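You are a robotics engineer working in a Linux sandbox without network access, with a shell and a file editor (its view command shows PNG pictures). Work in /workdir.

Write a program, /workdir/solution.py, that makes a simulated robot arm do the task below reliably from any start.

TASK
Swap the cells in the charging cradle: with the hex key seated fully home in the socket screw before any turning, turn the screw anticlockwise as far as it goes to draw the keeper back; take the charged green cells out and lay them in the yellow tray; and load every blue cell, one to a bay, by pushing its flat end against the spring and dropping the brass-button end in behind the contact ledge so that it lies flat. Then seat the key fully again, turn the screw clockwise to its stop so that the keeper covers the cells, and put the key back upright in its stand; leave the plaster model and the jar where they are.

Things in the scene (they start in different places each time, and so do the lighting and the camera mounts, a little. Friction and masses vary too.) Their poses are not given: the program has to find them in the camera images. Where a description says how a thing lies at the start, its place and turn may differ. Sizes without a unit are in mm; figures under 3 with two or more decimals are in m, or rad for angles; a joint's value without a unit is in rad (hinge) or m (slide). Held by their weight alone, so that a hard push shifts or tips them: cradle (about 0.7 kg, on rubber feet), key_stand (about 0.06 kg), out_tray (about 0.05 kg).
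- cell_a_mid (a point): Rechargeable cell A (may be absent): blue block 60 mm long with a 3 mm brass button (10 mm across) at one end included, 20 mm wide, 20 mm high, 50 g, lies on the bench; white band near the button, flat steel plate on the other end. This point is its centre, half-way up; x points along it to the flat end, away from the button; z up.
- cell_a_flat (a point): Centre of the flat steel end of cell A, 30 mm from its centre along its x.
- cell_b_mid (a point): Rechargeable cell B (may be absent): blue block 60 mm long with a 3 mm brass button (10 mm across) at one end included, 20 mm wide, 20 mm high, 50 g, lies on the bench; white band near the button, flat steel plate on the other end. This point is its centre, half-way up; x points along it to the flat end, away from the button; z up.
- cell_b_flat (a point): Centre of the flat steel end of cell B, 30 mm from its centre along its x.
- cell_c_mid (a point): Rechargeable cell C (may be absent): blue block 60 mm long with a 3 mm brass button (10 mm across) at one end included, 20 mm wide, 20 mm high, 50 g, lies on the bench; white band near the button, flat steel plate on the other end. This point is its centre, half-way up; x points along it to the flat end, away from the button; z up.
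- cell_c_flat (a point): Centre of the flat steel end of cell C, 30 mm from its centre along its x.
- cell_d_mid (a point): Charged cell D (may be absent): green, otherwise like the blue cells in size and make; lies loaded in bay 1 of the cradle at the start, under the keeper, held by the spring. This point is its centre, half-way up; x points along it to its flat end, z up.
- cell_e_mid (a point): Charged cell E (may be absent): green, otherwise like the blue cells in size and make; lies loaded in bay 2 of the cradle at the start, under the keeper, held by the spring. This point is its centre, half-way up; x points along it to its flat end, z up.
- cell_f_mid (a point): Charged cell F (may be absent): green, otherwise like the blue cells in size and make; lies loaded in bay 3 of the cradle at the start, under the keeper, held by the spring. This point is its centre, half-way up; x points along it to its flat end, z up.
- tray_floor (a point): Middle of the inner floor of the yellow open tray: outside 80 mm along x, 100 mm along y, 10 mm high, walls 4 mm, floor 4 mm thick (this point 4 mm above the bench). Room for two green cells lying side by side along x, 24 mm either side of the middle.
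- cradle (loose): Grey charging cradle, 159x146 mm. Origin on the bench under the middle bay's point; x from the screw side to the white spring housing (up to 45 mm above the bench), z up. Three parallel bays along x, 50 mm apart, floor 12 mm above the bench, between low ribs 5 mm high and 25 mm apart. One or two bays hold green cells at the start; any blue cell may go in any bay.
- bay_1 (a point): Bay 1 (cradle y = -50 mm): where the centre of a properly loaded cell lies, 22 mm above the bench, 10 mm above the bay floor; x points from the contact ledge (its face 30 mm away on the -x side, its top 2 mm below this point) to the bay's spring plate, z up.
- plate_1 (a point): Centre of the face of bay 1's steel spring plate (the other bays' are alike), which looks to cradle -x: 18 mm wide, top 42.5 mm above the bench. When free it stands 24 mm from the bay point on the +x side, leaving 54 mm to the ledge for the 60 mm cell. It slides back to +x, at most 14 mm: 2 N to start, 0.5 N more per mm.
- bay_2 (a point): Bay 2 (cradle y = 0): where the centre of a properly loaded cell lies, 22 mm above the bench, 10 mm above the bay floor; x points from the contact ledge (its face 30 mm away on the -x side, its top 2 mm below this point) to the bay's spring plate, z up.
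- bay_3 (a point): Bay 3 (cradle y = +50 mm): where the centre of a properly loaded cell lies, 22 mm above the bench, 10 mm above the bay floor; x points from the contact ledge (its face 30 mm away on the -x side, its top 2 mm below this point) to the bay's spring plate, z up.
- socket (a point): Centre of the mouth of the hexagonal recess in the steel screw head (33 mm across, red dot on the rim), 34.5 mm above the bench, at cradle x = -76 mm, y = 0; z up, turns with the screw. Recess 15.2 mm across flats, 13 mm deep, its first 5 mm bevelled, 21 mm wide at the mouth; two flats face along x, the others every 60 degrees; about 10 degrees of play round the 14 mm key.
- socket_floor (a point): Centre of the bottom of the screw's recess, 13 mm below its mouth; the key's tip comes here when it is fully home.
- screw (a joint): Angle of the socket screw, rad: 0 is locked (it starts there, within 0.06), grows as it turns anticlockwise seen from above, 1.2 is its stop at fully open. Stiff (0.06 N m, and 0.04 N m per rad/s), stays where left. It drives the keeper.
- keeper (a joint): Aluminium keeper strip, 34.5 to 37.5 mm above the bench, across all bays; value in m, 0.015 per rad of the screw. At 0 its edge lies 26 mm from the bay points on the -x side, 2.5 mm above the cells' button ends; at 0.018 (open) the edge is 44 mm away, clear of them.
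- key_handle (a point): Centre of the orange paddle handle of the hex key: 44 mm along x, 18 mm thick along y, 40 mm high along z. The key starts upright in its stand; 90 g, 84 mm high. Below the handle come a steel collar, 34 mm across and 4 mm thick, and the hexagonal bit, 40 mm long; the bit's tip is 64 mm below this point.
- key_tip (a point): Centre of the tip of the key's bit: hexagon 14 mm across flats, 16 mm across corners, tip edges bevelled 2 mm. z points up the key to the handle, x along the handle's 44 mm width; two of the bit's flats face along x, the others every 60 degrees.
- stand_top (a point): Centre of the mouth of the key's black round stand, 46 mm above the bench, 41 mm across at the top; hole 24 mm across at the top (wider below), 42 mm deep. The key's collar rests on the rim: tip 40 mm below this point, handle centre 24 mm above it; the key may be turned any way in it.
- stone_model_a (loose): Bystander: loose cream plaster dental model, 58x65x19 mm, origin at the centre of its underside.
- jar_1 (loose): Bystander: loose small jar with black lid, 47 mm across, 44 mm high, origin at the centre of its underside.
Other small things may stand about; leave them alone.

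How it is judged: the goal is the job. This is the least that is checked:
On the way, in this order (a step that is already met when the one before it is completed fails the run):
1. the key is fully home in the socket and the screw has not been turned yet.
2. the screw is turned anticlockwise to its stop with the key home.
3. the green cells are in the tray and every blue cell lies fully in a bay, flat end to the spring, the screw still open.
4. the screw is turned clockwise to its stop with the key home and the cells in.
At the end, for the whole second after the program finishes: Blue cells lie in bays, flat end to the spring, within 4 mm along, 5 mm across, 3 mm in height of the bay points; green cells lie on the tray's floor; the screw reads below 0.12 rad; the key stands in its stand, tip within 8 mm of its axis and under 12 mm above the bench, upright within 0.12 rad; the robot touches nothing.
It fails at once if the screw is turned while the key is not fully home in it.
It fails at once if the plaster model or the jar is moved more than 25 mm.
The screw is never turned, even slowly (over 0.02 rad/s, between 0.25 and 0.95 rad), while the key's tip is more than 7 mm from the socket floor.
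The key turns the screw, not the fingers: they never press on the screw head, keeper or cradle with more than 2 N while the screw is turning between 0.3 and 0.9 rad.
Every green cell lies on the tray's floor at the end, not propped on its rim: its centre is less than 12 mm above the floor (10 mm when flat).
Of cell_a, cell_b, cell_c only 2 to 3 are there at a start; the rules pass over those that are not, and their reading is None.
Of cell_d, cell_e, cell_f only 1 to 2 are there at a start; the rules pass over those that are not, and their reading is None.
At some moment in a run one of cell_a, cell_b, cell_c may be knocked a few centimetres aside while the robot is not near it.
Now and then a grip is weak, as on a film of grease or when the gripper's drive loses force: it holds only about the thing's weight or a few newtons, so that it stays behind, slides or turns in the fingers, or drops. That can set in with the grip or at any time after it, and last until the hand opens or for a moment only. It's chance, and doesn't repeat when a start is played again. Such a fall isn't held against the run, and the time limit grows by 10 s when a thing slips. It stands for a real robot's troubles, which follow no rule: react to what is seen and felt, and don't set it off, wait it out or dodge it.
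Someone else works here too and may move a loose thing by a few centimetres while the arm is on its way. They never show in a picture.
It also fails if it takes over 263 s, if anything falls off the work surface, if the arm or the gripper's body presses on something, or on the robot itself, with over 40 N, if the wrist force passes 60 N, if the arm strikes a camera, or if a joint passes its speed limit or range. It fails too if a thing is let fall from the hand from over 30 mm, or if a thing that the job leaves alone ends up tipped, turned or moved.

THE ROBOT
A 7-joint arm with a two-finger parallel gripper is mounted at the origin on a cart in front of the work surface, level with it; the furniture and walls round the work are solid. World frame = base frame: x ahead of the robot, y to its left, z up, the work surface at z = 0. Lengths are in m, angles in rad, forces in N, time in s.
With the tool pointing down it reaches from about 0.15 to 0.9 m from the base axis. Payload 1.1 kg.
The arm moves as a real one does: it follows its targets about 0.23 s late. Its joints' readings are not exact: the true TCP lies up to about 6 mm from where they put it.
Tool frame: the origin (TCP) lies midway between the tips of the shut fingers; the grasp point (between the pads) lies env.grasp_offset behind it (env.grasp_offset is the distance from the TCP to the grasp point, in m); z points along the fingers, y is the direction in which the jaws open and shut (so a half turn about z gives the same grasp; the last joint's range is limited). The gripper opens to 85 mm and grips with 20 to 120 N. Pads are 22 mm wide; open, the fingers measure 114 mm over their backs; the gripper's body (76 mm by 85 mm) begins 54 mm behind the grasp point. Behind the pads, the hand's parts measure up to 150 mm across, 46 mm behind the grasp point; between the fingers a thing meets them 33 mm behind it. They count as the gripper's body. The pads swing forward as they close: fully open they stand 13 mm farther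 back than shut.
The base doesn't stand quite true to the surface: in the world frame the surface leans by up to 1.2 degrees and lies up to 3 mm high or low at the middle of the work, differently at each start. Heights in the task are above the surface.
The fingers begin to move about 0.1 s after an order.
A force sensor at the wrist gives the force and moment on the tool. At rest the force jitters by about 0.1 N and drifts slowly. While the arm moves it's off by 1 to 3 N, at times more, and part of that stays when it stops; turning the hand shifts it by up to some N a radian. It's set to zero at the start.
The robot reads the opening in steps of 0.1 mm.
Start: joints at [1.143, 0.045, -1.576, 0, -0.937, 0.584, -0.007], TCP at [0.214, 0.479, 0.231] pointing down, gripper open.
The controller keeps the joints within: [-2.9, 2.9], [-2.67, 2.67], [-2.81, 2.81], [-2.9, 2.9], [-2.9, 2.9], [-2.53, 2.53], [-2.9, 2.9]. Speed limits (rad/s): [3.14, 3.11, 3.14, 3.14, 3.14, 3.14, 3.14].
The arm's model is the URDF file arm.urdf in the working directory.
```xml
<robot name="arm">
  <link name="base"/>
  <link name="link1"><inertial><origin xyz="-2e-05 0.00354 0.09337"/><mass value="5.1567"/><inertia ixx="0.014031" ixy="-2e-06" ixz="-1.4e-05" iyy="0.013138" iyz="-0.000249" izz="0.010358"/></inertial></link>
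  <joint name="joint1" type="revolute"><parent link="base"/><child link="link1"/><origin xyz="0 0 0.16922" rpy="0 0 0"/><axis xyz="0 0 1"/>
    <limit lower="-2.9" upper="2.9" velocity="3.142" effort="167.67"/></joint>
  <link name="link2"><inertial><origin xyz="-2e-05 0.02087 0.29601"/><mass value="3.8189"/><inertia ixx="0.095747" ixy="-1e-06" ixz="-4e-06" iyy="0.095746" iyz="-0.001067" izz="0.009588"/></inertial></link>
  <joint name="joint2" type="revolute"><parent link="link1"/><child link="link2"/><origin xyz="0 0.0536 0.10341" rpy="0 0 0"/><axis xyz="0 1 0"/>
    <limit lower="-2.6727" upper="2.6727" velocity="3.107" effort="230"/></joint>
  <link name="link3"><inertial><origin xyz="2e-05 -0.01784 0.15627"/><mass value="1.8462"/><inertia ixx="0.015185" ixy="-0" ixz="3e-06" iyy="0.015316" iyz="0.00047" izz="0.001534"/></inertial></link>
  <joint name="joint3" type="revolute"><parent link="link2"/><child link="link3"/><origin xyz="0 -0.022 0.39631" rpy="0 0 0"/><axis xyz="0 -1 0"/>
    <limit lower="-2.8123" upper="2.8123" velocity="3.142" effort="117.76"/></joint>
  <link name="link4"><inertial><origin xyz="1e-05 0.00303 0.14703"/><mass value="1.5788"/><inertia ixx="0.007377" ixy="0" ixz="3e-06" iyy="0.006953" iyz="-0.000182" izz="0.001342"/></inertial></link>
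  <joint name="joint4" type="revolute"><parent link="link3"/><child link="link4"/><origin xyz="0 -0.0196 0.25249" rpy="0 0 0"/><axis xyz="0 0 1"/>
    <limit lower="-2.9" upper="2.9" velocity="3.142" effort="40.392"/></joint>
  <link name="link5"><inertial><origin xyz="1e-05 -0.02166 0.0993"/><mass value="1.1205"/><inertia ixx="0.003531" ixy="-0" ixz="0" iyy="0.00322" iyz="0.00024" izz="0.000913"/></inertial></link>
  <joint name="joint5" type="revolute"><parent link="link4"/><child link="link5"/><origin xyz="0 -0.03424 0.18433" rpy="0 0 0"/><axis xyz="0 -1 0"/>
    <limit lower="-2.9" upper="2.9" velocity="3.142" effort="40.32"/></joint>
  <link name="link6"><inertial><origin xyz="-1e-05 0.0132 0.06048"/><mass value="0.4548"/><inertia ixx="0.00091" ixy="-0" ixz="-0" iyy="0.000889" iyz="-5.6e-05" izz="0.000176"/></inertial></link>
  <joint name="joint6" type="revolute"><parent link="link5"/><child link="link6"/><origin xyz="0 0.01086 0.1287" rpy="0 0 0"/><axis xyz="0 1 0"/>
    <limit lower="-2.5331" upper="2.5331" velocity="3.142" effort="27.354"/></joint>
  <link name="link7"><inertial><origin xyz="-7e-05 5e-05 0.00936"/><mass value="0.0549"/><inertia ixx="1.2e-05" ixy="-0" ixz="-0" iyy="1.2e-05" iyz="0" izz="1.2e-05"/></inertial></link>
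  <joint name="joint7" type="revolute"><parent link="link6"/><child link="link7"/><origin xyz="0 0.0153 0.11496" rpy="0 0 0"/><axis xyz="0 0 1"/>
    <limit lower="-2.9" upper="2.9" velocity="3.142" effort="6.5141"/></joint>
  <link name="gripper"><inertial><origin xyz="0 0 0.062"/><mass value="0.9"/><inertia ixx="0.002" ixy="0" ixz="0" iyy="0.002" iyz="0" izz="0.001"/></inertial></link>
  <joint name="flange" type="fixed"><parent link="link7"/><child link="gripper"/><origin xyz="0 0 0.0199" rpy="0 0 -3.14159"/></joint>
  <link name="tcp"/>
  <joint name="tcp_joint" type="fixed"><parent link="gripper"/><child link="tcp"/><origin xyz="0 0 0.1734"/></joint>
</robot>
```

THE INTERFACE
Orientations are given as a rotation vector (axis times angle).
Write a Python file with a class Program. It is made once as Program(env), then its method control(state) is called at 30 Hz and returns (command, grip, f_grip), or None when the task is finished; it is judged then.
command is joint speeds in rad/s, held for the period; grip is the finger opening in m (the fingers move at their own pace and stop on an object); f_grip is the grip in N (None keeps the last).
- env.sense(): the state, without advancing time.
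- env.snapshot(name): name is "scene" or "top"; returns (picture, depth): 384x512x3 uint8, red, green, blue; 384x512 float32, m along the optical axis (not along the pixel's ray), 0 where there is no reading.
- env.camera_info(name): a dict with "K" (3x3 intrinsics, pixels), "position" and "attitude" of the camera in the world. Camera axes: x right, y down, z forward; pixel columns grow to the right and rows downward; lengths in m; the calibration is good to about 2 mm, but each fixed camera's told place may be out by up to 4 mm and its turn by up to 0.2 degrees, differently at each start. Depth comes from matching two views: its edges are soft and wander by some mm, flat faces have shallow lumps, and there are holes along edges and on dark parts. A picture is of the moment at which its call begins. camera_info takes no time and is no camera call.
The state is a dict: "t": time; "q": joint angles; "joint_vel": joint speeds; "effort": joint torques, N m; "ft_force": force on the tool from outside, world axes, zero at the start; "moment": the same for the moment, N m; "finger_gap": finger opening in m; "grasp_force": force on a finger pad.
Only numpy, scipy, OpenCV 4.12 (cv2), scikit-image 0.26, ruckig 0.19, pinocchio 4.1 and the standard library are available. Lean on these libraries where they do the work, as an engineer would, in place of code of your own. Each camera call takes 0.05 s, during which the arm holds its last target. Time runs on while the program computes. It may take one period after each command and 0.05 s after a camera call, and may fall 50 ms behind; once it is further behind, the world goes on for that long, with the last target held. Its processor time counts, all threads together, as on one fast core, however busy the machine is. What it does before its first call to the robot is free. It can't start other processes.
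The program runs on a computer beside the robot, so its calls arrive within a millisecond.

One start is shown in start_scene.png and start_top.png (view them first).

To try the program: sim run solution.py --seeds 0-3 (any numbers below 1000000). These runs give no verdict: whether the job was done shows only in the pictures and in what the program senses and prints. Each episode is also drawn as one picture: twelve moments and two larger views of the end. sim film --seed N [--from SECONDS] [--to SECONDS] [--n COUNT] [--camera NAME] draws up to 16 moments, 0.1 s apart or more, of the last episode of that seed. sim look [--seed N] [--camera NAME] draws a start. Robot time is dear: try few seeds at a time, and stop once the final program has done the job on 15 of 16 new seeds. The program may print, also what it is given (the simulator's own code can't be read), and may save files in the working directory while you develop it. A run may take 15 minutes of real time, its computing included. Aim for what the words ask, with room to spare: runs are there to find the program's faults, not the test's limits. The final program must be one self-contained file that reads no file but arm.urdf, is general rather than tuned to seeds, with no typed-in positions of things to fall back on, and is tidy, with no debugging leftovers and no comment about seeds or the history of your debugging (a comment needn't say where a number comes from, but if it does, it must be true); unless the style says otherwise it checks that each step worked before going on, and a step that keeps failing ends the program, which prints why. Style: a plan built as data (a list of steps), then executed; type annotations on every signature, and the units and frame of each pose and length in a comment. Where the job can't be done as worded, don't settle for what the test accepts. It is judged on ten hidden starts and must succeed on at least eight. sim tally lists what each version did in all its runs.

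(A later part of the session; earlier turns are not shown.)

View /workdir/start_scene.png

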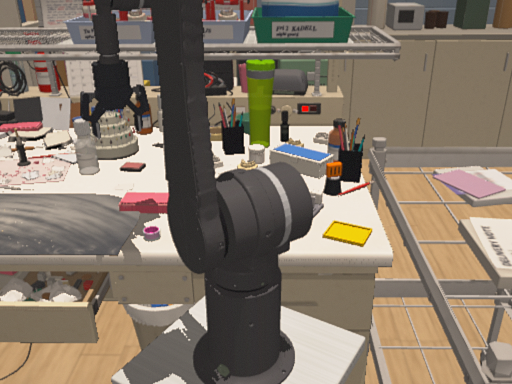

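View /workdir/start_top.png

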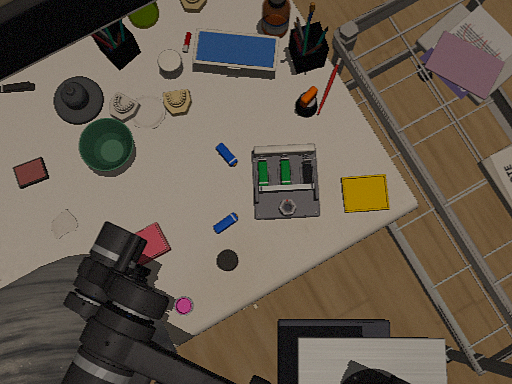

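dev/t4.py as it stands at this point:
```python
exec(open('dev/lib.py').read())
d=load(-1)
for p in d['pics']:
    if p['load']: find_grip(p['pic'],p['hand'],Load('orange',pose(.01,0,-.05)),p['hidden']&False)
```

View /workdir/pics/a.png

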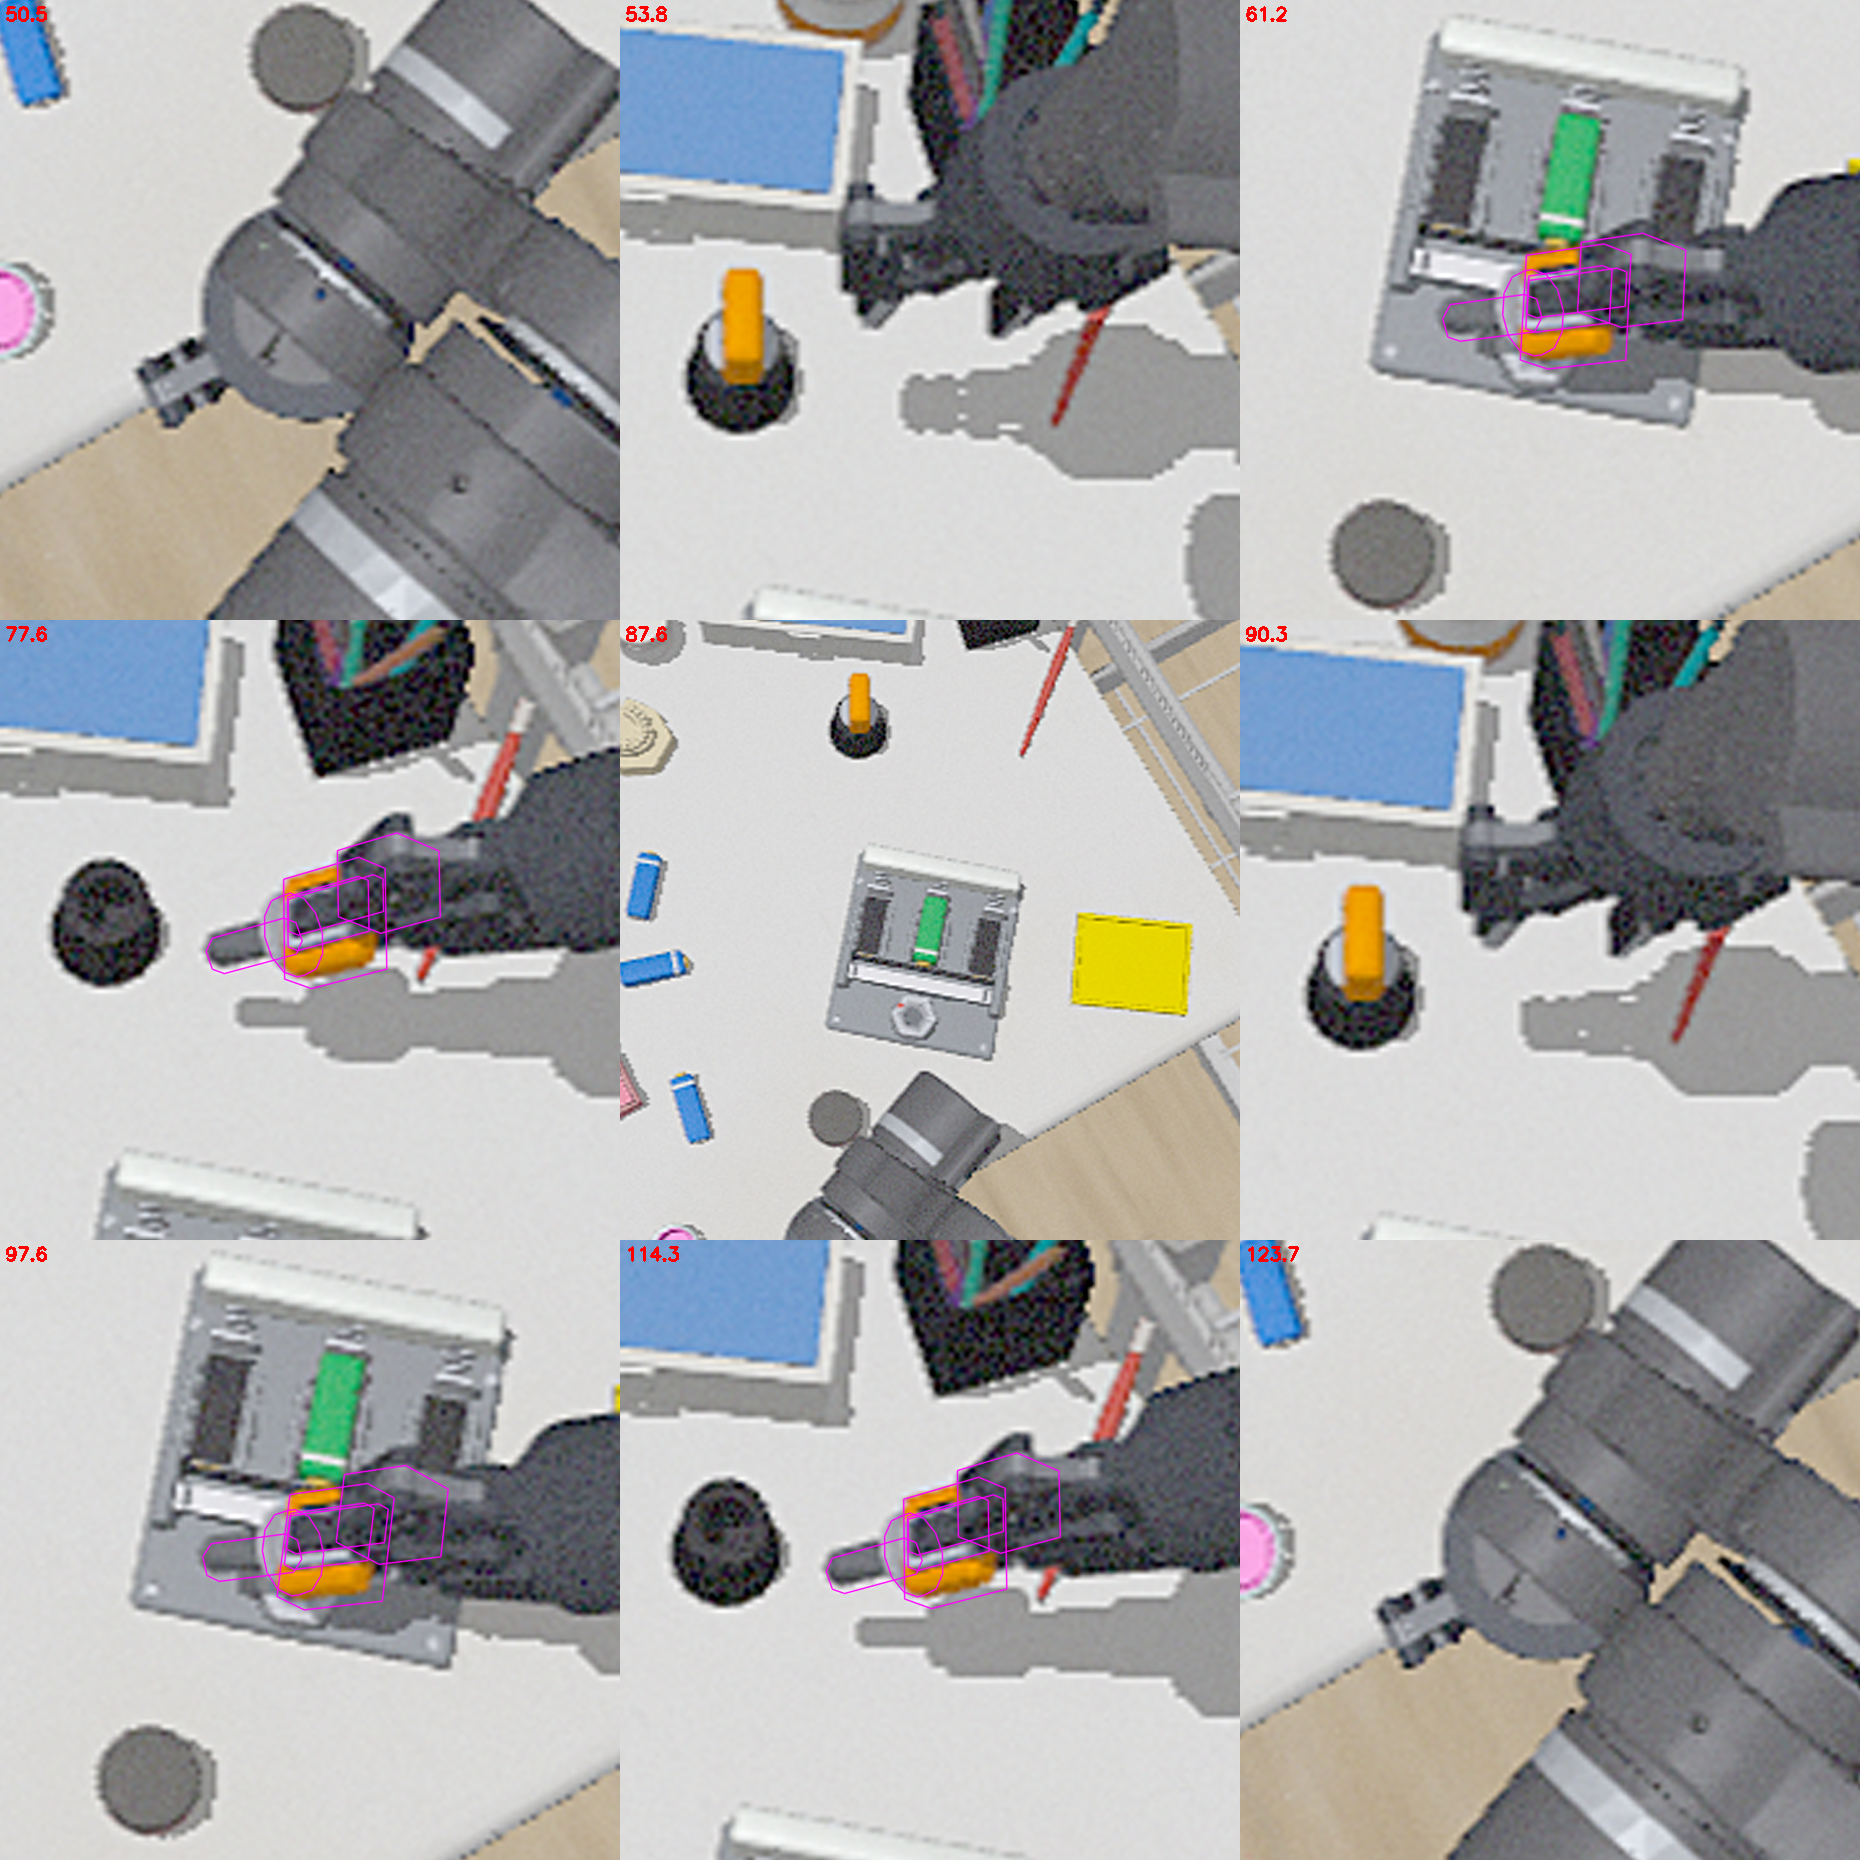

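```bash
cd /workdir; cat > dev/t5.py <<'E'
exec(open('dev/lib.py').read())
d=load(-1);ims=[]
for p in d['pics']:
    if p['t']>45 and abs(p['hand'][TILT])<.01:
        pic=p['pic'];cr,sc,s=fit_cradle(pic,search_cradle(pic,np.array([-.2,-.15])),[1.0,1.2]);print(cr,sc,s)
        j,i=np.mgrid[:900,:900];P=np.dstack([(450-j)*.0002-.015,(450-i)*.0002,0*i+.02])
        ims.append(cv2.remap(pic.rgb,pic.camera.project(to_outer(cr,P)).astype('f4'),None,cv2.INTER_CUBIC))
out=[]
for im in (ims[0],np.mean(ims[1:],0)):
    im=(np.sqrt(im.clip(0))*230).clip(0,255).astype('u1')[...,::-1].copy()
    for k in range(-100,90,10):
        y=int(450-(k+15)*5);cv2.line(im,(0,y),(30,y),(0,0,255));cv2.putText(im,str(k),(32,y+4),0,.4,(255,0,0))
        x=450-k*5;cv2.line(im,(x,0),(x,30),(0,0,255));cv2.putText(im,str(k),(x-8,42),0,.4,(255,0,0))
    out.append(im)
sheet(out,2)
E
python dev/t5.py
```

View /workdir/pics/a.png

```text
[ 0.4925  0.1927  0.     -0.1778  0.      0.    ] 1.1393138299519088 0.7687640796135677
[ 0.4862  0.1944  0.     -0.1891  0.      0.    ] 1.0391623164877506 0.7735276692354531
[ 0.4704  0.1963  0.     -0.1844  0.      0.    ] 1.039133722122013 0.7714333322180974
[ 0.4703  0.1963  0.     -0.1847  0.      0.    ] 1.0310717356837011 0.7603845074889132
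[ 0.4492  0.1981  0.     -0.1663  0.      0.    ] 1.0275719423103216 0.7615354793063356
```

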